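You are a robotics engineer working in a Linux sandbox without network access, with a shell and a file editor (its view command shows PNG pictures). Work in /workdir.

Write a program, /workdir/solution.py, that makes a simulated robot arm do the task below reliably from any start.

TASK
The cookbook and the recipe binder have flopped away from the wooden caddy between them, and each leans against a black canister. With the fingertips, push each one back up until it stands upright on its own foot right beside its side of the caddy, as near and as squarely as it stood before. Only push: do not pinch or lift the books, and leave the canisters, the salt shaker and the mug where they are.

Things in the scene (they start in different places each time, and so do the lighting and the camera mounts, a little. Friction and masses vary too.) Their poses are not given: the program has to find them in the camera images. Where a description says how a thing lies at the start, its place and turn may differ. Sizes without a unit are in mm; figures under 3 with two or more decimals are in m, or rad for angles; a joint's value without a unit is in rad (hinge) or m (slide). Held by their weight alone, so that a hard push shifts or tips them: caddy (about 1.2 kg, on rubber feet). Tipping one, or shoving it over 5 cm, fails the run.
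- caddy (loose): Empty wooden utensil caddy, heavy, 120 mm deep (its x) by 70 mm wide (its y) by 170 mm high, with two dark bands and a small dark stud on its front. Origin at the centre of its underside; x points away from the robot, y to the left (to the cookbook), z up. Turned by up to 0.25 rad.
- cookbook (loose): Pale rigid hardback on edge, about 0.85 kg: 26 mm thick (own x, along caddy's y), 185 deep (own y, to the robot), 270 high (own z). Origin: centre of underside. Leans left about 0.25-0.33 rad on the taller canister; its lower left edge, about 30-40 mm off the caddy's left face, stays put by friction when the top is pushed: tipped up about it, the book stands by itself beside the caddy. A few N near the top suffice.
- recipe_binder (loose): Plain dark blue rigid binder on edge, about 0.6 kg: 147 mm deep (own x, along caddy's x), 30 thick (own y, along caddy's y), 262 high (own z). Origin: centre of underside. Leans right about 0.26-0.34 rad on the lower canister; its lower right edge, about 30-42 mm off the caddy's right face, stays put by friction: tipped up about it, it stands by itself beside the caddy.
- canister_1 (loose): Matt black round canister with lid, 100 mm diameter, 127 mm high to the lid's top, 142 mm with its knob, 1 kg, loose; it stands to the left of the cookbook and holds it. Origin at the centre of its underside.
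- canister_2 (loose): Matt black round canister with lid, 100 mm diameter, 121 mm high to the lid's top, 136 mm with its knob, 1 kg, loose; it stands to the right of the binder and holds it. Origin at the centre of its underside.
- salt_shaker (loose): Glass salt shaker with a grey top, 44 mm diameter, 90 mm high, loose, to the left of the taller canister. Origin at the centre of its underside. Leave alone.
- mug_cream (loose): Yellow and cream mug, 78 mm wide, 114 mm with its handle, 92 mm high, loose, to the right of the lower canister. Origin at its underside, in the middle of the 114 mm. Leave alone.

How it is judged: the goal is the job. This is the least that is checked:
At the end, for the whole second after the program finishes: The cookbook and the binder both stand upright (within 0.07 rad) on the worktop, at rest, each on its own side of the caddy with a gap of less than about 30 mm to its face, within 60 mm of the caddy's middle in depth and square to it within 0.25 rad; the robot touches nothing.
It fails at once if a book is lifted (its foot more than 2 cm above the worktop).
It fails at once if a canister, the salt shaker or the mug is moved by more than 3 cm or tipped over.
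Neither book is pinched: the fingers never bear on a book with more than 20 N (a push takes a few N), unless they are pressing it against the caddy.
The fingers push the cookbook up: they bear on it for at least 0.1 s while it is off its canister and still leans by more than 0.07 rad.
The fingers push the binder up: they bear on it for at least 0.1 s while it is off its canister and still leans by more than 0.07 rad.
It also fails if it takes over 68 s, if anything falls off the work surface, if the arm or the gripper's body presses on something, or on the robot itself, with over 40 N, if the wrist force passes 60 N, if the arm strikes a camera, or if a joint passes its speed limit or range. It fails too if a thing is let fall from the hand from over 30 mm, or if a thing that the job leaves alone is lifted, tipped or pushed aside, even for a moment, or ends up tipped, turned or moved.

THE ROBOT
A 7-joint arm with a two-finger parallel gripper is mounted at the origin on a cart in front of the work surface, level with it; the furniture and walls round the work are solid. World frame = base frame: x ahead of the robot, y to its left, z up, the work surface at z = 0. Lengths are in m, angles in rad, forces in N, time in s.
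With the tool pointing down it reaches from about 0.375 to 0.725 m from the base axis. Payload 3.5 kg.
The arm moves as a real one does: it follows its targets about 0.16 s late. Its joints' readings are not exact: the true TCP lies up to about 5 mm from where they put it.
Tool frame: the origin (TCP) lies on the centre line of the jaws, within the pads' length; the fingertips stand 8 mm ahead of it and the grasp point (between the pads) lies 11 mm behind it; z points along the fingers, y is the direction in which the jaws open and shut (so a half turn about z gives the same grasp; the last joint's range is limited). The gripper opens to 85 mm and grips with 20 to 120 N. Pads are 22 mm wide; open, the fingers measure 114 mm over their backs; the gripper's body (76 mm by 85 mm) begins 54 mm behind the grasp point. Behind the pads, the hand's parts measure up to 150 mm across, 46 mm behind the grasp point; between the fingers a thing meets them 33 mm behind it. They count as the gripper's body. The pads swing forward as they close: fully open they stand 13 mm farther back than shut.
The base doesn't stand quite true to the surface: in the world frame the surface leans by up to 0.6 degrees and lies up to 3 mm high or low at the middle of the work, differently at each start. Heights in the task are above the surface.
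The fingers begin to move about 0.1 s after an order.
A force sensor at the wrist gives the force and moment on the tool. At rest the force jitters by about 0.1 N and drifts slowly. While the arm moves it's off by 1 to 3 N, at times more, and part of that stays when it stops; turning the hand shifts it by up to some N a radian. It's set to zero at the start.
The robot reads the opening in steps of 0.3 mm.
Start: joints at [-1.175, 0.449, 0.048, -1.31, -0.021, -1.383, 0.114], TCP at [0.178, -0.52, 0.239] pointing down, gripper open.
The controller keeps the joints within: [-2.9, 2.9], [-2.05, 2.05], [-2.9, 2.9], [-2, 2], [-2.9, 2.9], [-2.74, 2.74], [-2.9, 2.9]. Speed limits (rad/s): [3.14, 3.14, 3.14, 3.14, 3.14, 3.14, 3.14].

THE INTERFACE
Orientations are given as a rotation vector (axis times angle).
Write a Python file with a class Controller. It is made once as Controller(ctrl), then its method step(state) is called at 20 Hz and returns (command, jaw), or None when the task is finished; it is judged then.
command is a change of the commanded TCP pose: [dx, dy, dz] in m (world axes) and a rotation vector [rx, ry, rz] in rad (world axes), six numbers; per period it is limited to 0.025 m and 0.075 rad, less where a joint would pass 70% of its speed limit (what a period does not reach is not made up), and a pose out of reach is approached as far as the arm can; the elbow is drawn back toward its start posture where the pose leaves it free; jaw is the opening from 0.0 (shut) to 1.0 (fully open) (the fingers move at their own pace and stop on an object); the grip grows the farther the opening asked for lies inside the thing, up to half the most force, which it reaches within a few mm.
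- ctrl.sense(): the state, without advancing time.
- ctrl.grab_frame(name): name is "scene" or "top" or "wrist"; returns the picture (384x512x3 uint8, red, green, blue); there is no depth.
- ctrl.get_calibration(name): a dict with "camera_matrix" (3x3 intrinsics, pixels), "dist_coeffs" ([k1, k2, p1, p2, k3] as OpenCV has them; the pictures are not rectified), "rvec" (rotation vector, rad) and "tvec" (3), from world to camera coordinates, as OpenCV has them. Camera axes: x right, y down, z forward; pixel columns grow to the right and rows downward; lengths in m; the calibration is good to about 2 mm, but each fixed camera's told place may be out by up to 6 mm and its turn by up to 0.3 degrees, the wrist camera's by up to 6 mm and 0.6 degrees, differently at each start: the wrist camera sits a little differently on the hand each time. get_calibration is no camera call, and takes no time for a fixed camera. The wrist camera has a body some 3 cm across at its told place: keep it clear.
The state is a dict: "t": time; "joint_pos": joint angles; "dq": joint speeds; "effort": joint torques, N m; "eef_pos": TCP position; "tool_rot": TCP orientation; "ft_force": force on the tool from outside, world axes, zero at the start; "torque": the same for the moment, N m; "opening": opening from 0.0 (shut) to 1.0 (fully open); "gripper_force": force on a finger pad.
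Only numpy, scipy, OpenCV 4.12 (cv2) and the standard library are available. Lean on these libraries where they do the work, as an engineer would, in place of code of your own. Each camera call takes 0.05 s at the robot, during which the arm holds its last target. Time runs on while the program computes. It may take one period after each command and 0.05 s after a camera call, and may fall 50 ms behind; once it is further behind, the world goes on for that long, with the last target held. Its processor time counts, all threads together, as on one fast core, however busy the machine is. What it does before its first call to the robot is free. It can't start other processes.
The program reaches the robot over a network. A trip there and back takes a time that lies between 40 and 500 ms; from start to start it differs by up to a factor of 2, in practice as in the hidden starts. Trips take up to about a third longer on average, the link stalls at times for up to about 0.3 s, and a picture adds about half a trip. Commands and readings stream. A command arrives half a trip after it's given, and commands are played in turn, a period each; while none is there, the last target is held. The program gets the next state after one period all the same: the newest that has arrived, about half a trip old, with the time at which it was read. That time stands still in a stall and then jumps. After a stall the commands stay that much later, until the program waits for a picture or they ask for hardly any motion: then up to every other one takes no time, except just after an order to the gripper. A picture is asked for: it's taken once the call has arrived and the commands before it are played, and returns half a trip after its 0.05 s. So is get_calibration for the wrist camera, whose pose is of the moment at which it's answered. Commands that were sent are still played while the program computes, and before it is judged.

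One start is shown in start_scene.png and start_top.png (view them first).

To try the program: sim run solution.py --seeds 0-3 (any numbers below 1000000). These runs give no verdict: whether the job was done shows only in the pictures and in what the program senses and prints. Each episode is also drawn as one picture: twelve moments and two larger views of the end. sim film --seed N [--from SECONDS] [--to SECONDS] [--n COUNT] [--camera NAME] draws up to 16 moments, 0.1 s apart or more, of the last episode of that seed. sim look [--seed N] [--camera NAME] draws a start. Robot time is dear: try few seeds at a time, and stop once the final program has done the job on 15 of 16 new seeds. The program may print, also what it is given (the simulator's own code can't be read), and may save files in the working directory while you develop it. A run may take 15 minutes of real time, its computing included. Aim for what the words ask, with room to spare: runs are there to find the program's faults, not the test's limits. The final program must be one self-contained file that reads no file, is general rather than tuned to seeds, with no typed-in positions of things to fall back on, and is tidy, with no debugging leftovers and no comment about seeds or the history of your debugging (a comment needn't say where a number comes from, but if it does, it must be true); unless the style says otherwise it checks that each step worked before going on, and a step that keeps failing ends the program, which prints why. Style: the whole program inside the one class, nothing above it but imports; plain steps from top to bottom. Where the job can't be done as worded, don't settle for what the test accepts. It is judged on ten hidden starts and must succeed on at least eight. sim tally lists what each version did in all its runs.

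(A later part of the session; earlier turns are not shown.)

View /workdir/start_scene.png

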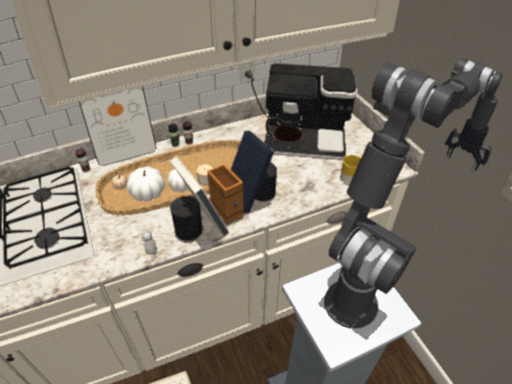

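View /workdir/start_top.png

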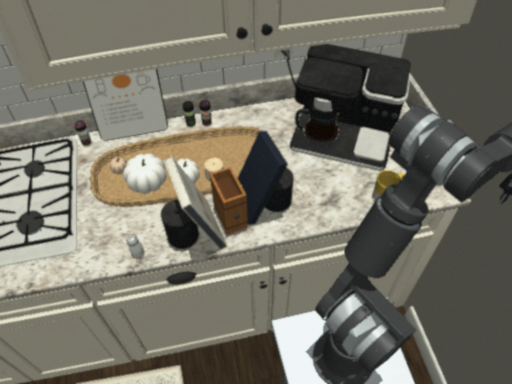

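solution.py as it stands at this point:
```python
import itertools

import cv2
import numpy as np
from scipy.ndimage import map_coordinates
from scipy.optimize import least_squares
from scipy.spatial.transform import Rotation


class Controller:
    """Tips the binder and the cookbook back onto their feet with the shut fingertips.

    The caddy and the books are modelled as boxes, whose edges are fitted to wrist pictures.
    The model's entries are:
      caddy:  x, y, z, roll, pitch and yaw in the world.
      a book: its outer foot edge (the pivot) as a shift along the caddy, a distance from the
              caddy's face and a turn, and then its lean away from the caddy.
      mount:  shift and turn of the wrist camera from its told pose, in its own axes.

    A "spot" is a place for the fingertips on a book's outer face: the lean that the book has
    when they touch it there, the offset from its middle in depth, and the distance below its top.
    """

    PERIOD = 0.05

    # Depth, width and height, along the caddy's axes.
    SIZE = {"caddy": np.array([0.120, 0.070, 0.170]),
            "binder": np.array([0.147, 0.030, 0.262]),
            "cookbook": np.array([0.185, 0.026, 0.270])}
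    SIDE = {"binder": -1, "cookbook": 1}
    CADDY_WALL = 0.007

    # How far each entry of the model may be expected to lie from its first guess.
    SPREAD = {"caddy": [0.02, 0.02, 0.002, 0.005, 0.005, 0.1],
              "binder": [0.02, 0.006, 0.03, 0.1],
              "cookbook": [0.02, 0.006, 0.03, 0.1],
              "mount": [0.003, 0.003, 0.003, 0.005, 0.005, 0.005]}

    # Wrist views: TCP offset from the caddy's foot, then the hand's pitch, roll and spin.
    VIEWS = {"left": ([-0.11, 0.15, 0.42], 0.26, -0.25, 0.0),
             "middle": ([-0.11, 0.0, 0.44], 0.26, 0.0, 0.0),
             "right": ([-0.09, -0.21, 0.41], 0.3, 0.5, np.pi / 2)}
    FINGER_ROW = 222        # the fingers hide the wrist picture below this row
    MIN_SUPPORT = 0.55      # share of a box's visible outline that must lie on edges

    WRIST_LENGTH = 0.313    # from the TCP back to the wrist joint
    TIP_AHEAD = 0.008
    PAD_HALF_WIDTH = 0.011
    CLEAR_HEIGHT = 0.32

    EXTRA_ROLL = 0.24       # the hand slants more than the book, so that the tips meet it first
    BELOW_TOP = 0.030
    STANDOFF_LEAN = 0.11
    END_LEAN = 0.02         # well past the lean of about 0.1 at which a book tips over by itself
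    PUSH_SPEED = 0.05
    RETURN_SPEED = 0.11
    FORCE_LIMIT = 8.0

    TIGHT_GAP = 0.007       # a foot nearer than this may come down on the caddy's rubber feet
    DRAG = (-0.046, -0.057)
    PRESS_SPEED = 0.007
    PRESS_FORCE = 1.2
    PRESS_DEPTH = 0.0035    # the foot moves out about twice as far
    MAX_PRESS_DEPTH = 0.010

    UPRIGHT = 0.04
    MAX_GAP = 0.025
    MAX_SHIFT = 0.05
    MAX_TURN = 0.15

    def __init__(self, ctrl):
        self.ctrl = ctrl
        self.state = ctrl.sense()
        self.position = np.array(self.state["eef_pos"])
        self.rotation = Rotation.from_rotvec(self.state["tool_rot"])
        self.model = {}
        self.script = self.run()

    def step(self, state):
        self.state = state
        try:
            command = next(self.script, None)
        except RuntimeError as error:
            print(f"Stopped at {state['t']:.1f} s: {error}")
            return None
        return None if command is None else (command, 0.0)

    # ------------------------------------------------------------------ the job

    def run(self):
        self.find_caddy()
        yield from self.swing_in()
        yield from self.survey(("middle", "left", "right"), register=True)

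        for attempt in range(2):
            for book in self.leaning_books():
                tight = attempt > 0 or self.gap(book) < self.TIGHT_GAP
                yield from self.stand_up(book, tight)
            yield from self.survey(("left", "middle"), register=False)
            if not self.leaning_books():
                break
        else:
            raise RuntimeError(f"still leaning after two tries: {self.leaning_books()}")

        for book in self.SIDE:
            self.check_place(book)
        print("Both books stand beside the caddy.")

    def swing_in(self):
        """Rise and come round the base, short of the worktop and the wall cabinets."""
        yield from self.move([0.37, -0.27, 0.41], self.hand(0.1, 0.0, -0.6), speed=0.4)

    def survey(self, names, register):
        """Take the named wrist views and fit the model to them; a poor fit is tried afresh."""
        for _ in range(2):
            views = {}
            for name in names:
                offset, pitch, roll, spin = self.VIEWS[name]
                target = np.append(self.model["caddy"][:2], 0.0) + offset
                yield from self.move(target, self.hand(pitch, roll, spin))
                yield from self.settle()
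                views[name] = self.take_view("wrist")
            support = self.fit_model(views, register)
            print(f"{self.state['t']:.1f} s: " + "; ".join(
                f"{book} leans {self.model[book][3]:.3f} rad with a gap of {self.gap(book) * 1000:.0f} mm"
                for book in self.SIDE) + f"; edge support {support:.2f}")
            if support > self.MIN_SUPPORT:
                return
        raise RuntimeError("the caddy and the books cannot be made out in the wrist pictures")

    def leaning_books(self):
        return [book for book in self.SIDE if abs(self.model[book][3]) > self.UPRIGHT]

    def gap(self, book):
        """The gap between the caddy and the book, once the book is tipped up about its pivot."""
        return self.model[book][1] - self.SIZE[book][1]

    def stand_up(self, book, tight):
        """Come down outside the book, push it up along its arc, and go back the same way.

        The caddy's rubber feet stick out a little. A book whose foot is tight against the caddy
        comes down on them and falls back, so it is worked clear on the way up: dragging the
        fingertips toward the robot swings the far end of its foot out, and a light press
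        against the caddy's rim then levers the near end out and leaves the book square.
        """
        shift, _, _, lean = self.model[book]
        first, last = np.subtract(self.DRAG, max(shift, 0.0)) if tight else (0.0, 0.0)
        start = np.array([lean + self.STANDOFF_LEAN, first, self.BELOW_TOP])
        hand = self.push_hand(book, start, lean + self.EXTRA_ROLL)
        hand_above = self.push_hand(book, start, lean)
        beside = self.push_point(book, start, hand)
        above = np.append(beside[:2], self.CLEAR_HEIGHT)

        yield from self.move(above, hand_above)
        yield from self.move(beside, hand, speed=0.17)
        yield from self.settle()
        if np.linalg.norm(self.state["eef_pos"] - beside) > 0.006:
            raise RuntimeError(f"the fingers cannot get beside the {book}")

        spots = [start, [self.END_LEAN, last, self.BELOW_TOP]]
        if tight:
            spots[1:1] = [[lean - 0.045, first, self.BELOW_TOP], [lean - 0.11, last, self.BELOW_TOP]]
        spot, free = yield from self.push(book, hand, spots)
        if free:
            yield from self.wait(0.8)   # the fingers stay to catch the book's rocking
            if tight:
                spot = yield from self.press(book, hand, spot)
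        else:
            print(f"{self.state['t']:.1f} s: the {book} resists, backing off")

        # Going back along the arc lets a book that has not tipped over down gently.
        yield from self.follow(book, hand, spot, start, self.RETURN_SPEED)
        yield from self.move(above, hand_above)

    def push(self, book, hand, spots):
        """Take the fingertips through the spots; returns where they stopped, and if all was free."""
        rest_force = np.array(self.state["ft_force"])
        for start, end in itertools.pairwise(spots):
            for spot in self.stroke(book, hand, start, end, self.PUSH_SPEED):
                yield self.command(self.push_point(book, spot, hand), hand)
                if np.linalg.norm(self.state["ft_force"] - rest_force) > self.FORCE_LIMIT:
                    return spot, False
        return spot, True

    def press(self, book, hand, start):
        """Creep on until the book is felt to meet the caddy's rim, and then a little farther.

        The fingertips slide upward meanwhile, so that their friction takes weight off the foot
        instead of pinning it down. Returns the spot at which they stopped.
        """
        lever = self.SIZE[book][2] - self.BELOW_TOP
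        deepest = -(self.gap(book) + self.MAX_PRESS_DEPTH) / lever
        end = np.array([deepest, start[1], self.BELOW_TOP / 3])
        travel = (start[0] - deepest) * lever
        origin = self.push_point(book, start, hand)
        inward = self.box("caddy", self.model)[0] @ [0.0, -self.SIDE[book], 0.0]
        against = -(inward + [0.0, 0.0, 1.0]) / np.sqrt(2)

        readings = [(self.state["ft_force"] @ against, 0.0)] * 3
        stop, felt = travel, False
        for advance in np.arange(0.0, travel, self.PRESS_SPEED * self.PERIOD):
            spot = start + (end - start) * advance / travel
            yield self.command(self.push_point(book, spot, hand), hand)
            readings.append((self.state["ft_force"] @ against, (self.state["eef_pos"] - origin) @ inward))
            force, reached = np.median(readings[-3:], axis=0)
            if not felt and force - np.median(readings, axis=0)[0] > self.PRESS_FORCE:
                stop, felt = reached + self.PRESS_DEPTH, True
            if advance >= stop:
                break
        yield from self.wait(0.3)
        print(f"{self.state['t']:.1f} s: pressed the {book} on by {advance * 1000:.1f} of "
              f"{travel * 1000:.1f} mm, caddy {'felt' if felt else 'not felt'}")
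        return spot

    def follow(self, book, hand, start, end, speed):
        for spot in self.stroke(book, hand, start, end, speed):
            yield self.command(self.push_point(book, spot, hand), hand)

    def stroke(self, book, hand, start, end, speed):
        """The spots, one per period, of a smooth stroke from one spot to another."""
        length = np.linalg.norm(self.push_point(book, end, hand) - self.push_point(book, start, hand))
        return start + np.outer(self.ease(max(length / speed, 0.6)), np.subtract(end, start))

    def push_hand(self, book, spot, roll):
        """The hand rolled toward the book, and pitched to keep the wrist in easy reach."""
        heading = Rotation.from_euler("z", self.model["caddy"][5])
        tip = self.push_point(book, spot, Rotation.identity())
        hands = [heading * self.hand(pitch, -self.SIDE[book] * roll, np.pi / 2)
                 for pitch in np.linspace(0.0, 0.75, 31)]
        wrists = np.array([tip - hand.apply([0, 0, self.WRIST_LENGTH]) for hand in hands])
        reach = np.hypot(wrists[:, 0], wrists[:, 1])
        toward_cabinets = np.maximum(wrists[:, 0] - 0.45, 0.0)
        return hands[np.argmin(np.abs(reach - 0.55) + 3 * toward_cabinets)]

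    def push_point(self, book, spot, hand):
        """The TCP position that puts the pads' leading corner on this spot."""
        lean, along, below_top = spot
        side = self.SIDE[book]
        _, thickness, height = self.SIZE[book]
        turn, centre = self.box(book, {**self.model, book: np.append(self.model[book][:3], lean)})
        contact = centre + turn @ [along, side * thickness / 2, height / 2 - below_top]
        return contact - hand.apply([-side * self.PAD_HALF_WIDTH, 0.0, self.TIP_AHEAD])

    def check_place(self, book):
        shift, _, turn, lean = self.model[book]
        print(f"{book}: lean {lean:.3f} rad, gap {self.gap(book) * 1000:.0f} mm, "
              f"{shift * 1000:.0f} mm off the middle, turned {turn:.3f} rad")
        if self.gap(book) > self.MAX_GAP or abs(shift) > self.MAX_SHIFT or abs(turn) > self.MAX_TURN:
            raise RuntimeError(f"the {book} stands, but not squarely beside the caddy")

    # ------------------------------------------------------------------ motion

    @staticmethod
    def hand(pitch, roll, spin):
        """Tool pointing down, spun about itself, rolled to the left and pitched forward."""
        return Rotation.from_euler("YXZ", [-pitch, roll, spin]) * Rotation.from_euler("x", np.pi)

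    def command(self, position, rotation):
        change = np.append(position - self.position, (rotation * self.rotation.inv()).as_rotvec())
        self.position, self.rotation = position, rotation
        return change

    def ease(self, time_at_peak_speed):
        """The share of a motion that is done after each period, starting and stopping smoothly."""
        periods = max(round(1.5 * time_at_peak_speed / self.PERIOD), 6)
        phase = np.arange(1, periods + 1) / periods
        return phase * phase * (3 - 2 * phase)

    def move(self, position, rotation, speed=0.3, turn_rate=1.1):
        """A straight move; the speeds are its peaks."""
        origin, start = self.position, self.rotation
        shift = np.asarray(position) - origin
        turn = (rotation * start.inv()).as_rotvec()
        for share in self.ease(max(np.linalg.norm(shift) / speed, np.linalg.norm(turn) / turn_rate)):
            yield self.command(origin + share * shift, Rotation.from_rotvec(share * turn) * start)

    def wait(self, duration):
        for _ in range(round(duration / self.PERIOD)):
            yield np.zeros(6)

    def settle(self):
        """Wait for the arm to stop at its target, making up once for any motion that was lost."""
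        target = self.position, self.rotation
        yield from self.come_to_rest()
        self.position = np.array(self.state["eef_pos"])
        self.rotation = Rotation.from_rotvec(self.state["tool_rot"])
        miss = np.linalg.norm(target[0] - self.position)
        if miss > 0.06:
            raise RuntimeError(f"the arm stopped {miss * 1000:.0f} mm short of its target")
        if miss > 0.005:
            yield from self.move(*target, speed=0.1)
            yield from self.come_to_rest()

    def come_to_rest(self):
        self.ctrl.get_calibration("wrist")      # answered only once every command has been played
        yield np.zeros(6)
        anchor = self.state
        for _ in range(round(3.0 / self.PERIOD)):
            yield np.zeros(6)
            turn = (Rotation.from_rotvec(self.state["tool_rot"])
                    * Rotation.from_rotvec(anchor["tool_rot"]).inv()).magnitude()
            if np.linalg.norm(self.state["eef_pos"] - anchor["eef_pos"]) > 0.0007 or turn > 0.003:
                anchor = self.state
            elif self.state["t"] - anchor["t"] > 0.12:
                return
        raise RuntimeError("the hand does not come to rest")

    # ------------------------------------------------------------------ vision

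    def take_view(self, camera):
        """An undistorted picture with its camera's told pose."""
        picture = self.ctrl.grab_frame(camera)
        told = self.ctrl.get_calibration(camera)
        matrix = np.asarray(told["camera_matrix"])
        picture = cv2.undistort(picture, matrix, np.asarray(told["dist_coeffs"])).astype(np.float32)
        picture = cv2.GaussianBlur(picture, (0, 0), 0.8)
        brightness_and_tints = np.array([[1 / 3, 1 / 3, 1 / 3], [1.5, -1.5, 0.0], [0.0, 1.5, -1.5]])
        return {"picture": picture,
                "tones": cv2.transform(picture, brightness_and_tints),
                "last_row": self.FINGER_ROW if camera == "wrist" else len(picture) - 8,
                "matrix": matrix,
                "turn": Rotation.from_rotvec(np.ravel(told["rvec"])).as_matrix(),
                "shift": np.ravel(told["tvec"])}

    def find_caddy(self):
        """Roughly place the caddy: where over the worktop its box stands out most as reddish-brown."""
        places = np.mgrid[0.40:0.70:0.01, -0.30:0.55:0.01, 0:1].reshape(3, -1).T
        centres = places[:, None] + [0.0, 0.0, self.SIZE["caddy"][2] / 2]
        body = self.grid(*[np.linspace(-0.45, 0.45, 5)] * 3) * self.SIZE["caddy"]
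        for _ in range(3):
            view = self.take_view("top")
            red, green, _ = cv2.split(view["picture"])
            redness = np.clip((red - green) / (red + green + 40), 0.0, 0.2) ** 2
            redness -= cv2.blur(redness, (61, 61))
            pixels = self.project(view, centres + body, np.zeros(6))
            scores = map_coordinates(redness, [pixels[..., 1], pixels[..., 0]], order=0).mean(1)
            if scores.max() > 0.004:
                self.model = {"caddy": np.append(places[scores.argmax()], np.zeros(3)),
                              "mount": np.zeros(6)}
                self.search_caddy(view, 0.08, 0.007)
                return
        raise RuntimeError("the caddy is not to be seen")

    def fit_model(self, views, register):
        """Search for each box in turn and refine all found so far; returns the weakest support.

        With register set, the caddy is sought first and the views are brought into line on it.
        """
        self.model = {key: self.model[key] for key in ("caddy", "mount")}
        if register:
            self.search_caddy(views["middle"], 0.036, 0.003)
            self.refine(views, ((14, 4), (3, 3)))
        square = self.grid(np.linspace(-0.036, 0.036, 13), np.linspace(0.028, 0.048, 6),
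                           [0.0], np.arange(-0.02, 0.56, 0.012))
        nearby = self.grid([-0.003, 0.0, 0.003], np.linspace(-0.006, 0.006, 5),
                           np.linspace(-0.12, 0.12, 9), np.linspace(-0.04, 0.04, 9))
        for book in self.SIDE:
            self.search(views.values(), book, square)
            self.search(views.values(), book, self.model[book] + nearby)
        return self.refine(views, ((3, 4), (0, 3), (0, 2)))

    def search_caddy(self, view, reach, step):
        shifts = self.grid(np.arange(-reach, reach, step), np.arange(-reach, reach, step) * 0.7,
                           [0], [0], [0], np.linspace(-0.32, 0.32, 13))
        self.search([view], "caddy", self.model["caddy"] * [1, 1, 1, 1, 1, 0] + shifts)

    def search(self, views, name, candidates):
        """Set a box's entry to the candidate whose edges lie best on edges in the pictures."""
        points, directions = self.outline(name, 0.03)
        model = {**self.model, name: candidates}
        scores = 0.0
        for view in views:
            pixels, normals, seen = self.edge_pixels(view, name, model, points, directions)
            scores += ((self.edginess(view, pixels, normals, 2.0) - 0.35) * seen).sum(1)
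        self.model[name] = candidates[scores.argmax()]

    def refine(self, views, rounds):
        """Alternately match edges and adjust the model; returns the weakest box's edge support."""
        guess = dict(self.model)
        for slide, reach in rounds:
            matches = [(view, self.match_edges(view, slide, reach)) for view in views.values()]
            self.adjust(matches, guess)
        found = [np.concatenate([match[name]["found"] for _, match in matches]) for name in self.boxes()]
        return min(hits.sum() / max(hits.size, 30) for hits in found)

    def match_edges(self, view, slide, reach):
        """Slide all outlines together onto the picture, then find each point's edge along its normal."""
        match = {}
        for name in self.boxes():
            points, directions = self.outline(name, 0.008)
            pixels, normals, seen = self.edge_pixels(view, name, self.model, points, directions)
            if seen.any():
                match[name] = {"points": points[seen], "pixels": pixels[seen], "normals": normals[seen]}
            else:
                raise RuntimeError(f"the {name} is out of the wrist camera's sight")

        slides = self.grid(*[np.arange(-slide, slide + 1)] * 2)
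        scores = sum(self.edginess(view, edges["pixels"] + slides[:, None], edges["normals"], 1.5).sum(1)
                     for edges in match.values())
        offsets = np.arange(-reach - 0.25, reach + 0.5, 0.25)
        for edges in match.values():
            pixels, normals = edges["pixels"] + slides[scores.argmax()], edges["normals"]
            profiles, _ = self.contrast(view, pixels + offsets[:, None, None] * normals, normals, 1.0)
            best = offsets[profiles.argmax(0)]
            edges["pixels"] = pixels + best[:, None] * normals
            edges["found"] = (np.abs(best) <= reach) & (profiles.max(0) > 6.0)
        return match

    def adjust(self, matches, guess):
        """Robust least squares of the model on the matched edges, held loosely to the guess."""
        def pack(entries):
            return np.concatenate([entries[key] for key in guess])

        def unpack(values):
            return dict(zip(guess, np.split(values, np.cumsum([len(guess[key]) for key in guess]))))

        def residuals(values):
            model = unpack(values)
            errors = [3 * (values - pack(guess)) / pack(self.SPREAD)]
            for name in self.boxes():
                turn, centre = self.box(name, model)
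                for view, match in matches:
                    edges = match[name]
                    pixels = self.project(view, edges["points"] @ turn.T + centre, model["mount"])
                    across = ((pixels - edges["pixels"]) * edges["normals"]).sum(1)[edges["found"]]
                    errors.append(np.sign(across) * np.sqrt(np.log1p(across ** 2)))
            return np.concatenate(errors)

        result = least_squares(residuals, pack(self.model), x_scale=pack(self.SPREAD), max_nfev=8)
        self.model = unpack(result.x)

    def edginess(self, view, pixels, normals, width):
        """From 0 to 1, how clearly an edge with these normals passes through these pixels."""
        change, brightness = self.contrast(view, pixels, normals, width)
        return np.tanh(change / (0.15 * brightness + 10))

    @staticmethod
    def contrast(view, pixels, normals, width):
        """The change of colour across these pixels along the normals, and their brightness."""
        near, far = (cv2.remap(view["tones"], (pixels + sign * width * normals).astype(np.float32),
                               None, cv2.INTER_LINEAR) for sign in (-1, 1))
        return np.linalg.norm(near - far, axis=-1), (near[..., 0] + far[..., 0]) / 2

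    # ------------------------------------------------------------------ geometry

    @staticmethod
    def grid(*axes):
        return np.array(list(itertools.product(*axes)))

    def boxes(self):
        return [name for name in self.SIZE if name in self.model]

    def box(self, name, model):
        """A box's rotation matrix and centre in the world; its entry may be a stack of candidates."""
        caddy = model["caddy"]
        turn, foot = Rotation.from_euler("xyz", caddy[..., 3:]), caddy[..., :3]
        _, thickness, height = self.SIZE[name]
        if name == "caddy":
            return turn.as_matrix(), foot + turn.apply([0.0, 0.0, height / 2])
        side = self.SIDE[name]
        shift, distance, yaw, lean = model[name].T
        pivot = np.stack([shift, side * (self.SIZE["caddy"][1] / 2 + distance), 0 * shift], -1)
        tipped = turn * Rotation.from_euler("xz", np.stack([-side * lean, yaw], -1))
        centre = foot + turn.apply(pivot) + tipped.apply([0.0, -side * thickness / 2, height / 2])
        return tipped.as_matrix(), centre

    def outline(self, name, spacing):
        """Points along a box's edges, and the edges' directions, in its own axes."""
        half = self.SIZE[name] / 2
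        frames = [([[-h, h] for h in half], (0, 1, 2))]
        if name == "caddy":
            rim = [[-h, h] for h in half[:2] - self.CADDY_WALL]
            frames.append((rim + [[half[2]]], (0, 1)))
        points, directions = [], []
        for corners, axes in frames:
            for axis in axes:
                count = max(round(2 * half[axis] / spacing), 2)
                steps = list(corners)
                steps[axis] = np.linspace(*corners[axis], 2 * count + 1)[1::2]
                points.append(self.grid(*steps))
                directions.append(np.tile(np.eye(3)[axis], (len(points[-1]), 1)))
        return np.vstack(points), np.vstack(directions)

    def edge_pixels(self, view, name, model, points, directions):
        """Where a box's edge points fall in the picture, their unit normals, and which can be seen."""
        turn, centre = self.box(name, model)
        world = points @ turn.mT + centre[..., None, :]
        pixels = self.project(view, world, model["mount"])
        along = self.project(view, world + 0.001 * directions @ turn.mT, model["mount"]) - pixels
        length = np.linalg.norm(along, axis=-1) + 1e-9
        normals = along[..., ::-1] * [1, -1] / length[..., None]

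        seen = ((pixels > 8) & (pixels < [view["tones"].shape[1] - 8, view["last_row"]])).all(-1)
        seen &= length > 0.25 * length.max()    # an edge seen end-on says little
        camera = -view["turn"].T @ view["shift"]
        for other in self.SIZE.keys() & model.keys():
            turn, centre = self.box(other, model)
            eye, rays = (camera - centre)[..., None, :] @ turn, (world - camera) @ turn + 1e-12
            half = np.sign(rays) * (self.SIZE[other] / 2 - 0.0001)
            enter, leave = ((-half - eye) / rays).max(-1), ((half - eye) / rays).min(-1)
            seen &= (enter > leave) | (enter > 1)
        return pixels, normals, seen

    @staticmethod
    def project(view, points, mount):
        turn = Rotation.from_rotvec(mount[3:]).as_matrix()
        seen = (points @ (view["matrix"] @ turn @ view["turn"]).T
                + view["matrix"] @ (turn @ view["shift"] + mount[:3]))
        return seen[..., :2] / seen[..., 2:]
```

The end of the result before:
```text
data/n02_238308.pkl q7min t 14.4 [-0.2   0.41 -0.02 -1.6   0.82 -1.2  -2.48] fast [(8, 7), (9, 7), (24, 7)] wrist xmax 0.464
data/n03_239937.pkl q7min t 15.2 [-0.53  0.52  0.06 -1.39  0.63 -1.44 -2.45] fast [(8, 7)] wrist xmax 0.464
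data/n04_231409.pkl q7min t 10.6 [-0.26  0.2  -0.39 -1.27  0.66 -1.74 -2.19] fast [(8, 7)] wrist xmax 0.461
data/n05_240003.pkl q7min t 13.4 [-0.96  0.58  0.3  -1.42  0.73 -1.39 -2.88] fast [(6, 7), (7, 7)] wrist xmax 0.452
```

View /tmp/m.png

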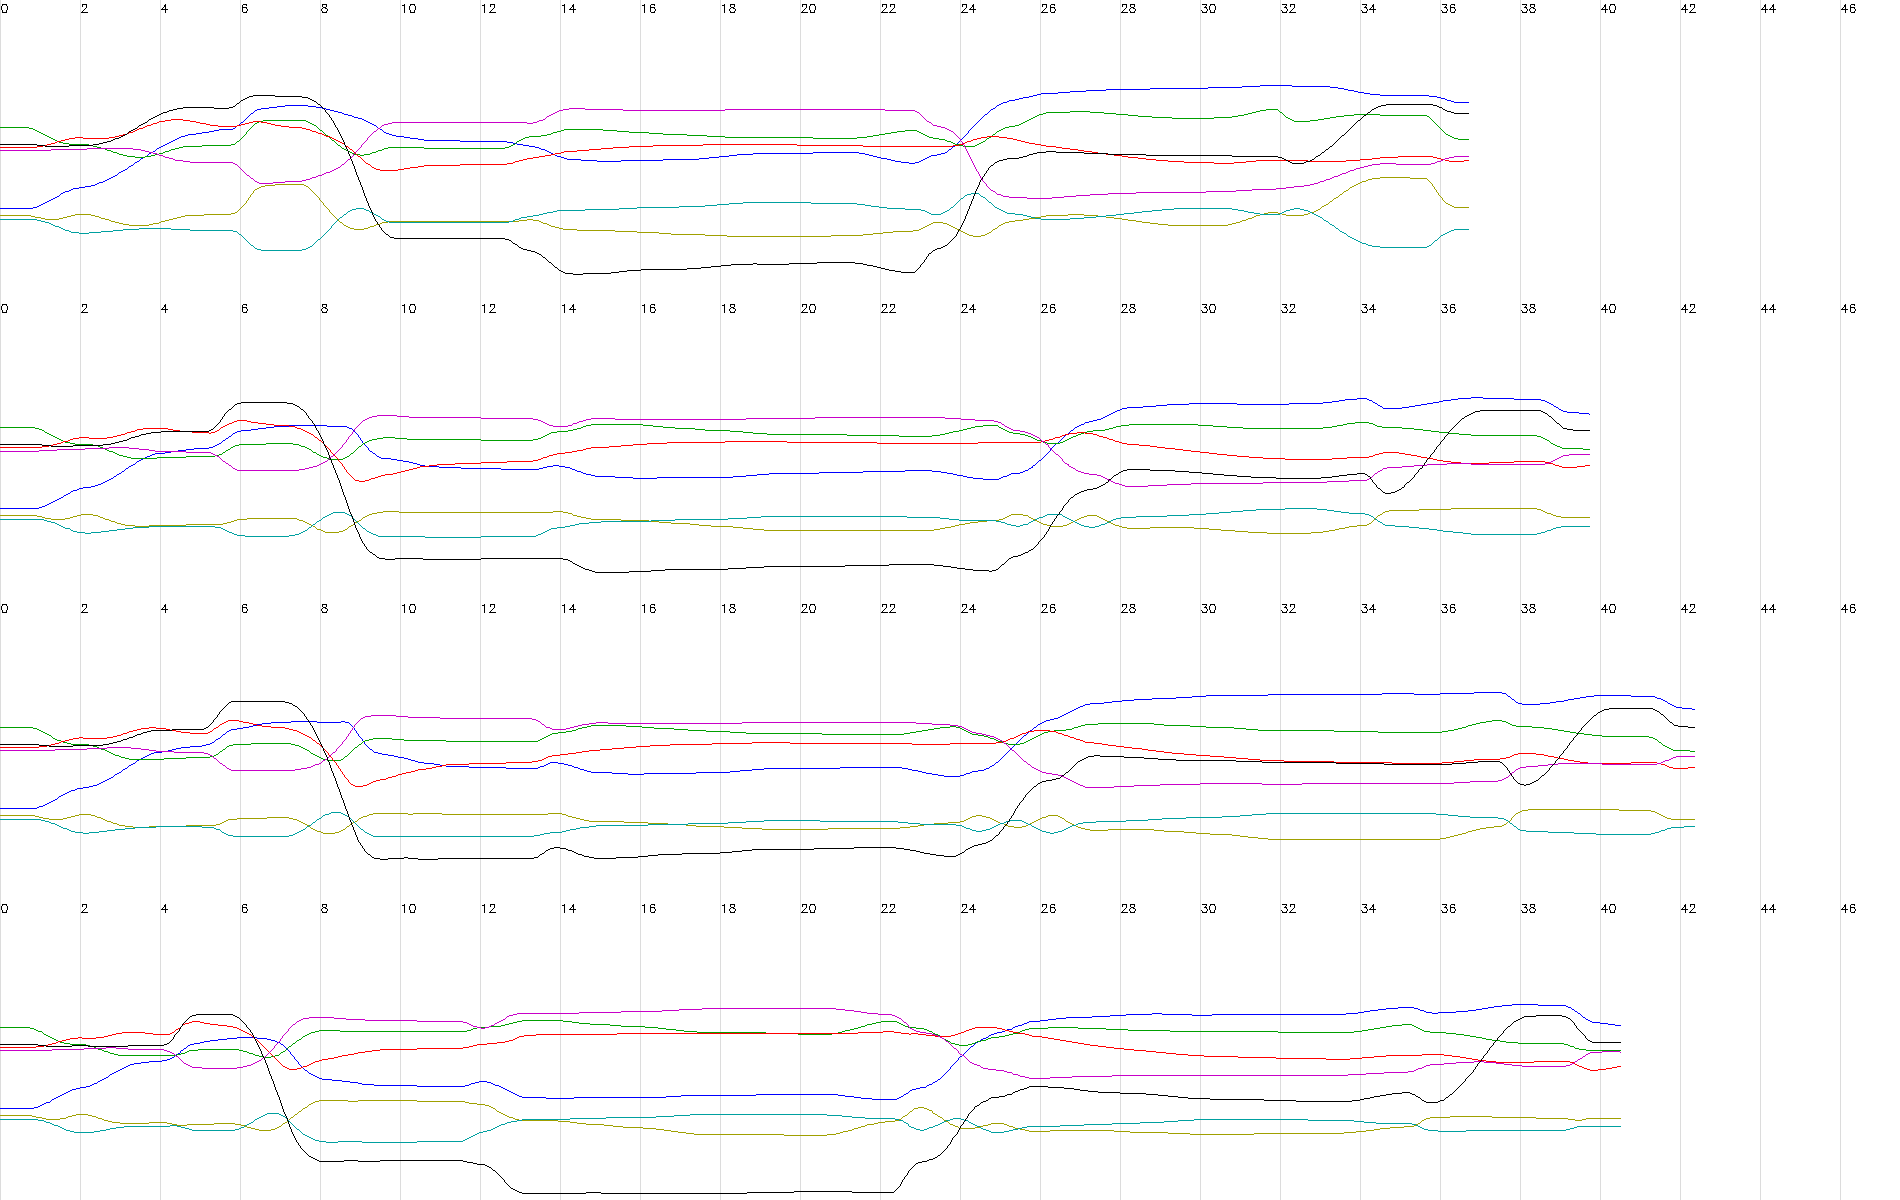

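```bash
cd /workdir; python3 - <<'E'
s=open('solution.py').read()
def rep(a,b,n=1):
    global s
    assert s.count(a)==n,(a,s.count(a))
    s=s.replace(a,b)
rep('''            pixels, normals, seen = self.edge_pixels(view, name, model, points, directions)
            scores''','''            pixels, normals, seen = self.edge_pixels(view, name, model, points, directions, 0.005)
            scores''')
rep('''self.edge_pixels(view, name, self.model, points, directions)''','''self.edge_pixels(view, name, self.model, points, directions, 0.0)''')
rep('''    def edge_pixels(self, view, name, model, points, directions):
        """Where a box's edge points fall in the picture, their unit normals, and which can be seen."""
''','''    def edge_pixels(self, view, name, model, points, directions, margin):
        """Where a box's edge points fall in the picture, their unit normals, and which can be seen.

        Points within the margin of another box's outline count as hidden by it.
        """
''')
rep('''(self.SIZE[other] / 2 - 0.0001)''','''(self.SIZE[other] / 2 + margin * (other != name) - 0.0001)''')
open('solution.py','w').write(s)
s=open('dev/show.py').read()
s=s.replace("points, directions)\n            sc","points, directions,.005)\n            sc")
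open('dev/show.py','w').write(s)
E
OMP_NUM_THREADS=1 python3 dev/show.py data/n05* data/n04* data/n0[23]* data/r_211778.pkl data/r_226423.pkl
```

View /tmp/m.png

```text
data/n05_240003.pkl [ 0.537  -0.0121  0.16  ]
  0.86 1.5s  b 43/32 c 30/22 [528.6 -10.1  -1.4   4.   -2.6 159.2] [ -0.7  30.2  -8.3 400. ] [ -9.8  35.2  -0.5 333.7] [ 1.9  2.3  4.5 -0.9 -0.1  7. ]
  0.86 0.9s  b 25/11 c 20/5 [528.2 -11.1  -1.8   4.4  -3.5 159. ] [ -0.2  45.1  -2.7 -31.4] [-9.3 36.9  8.2 -2.9] [ 2.   2.8  3.7 -0.2 -0.4  6.7]
data/n04_231409.pkl [0.502 0.098 0.053]
  0.83 1.5s  b 50/42 c 21/14 [510.7  94.5  -1.8   2.   -7.   30.3] [  8.8  33.8 -66.6 368. ] [-11.1  30.4 -33.4 352.3] [ 0.1  1.   1.2  0.2 -5.4  2.6]
  0.93 0.9s  b 28/13 c 22/7 [509.   94.   -0.5   3.   -8.3  31.4] [10.6 37.8 -5.  -6.3] [-11.2  34.2   1.9  -0.5] [ 0.1  0.3  0.9  1.8 -6.4  2.9]
data/n02_238308.pkl [0.527 0.273 0.213]
  0.75 1.5s  b 45/32 c 16/11 [532.2 265.4   2.7  -0.4   2.7 211.4] [  3.4  30.5 -32.3 397.6] [ -5.3  37.4  -3.  326.4] [-4.4  3.2  2.7 -4.5 -2.8  1.1]
  0.87 0.9s  b 23/10 c 21/7 [534.1 262.8   2.4   0.7   2.  211. ] [  0.9  40.6  -7.9 -19.3] [-6.2 34.6 -0.1  7.5] [-4.3  3.   3.8 -4.6 -4.2  2.5]
data/n03_239937.pkl [0.512 0.088 0.107]
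  0.84 1.6s  b 53/35 c 30/18 [530.1  87.   -0.2  -0.8   2.2 155.6] [ -9.2  34.   36.3 365.1] [ -9.4  35.5   6.3 318.8] [ 0.9 -2.5  3.2 -1.1 -2.4  3.7]
  0.92 0.9s  b 24/10 c 26/9 [530.7  87.   -0.7  -1.5   2.1 145. ] [-8.1 39.1  1.5 -8.7] [-9.3 34.6 21.  -0.6] [ 1.  -2.4  4.  -1.2 -1.6  4.3]
data/r_211778.pkl [ 0.5    0.153 -0.107]
  0.78 1.5s  b 61/43 c 21/13 [503.1 149.4   0.8   2.   -2.5 -44.9] [ -0.6  30.7 -11.1 451.3] [ -7.3  28.1 -24.8 369. ] [-0.5 -0.9  0.6  1.8 -4.   6.2]
  0.94 0.9s  b 46/37 c 21/10 [501.7 151.2   2.8   4.8  -2.8 -39.9] [ -0.3  32.2 -19.6 445.5] [-6.6 33.8 -6.6  6.7] [ 0.2 -2.   0.9  2.  -6.   9. ]
data/r_226423.pkl [ 0.507 -0.002 -0.053]
  0.91 1.5s  b 50/39 c 30/21 [516.1  -1.8  -3.   -0.5  -3.6 -48. ] [ -7.7  32.7 -40.3 403.4] [ -9.7  33.8  22.1 349.4] [ 3.   2.6  5.1 -1.2  3.1  5.5]
  0.89 0.9s  b 32/31 c 18/6 [515.3  -1.6  -2.7   0.2  -2.5 -33.4] [ -7.3  32.9 -51.7 406.9] [-8.4 34.8 10.1  5. ] [ 2.9  2.6  4.6 -1.7  2.4  4.4]
```

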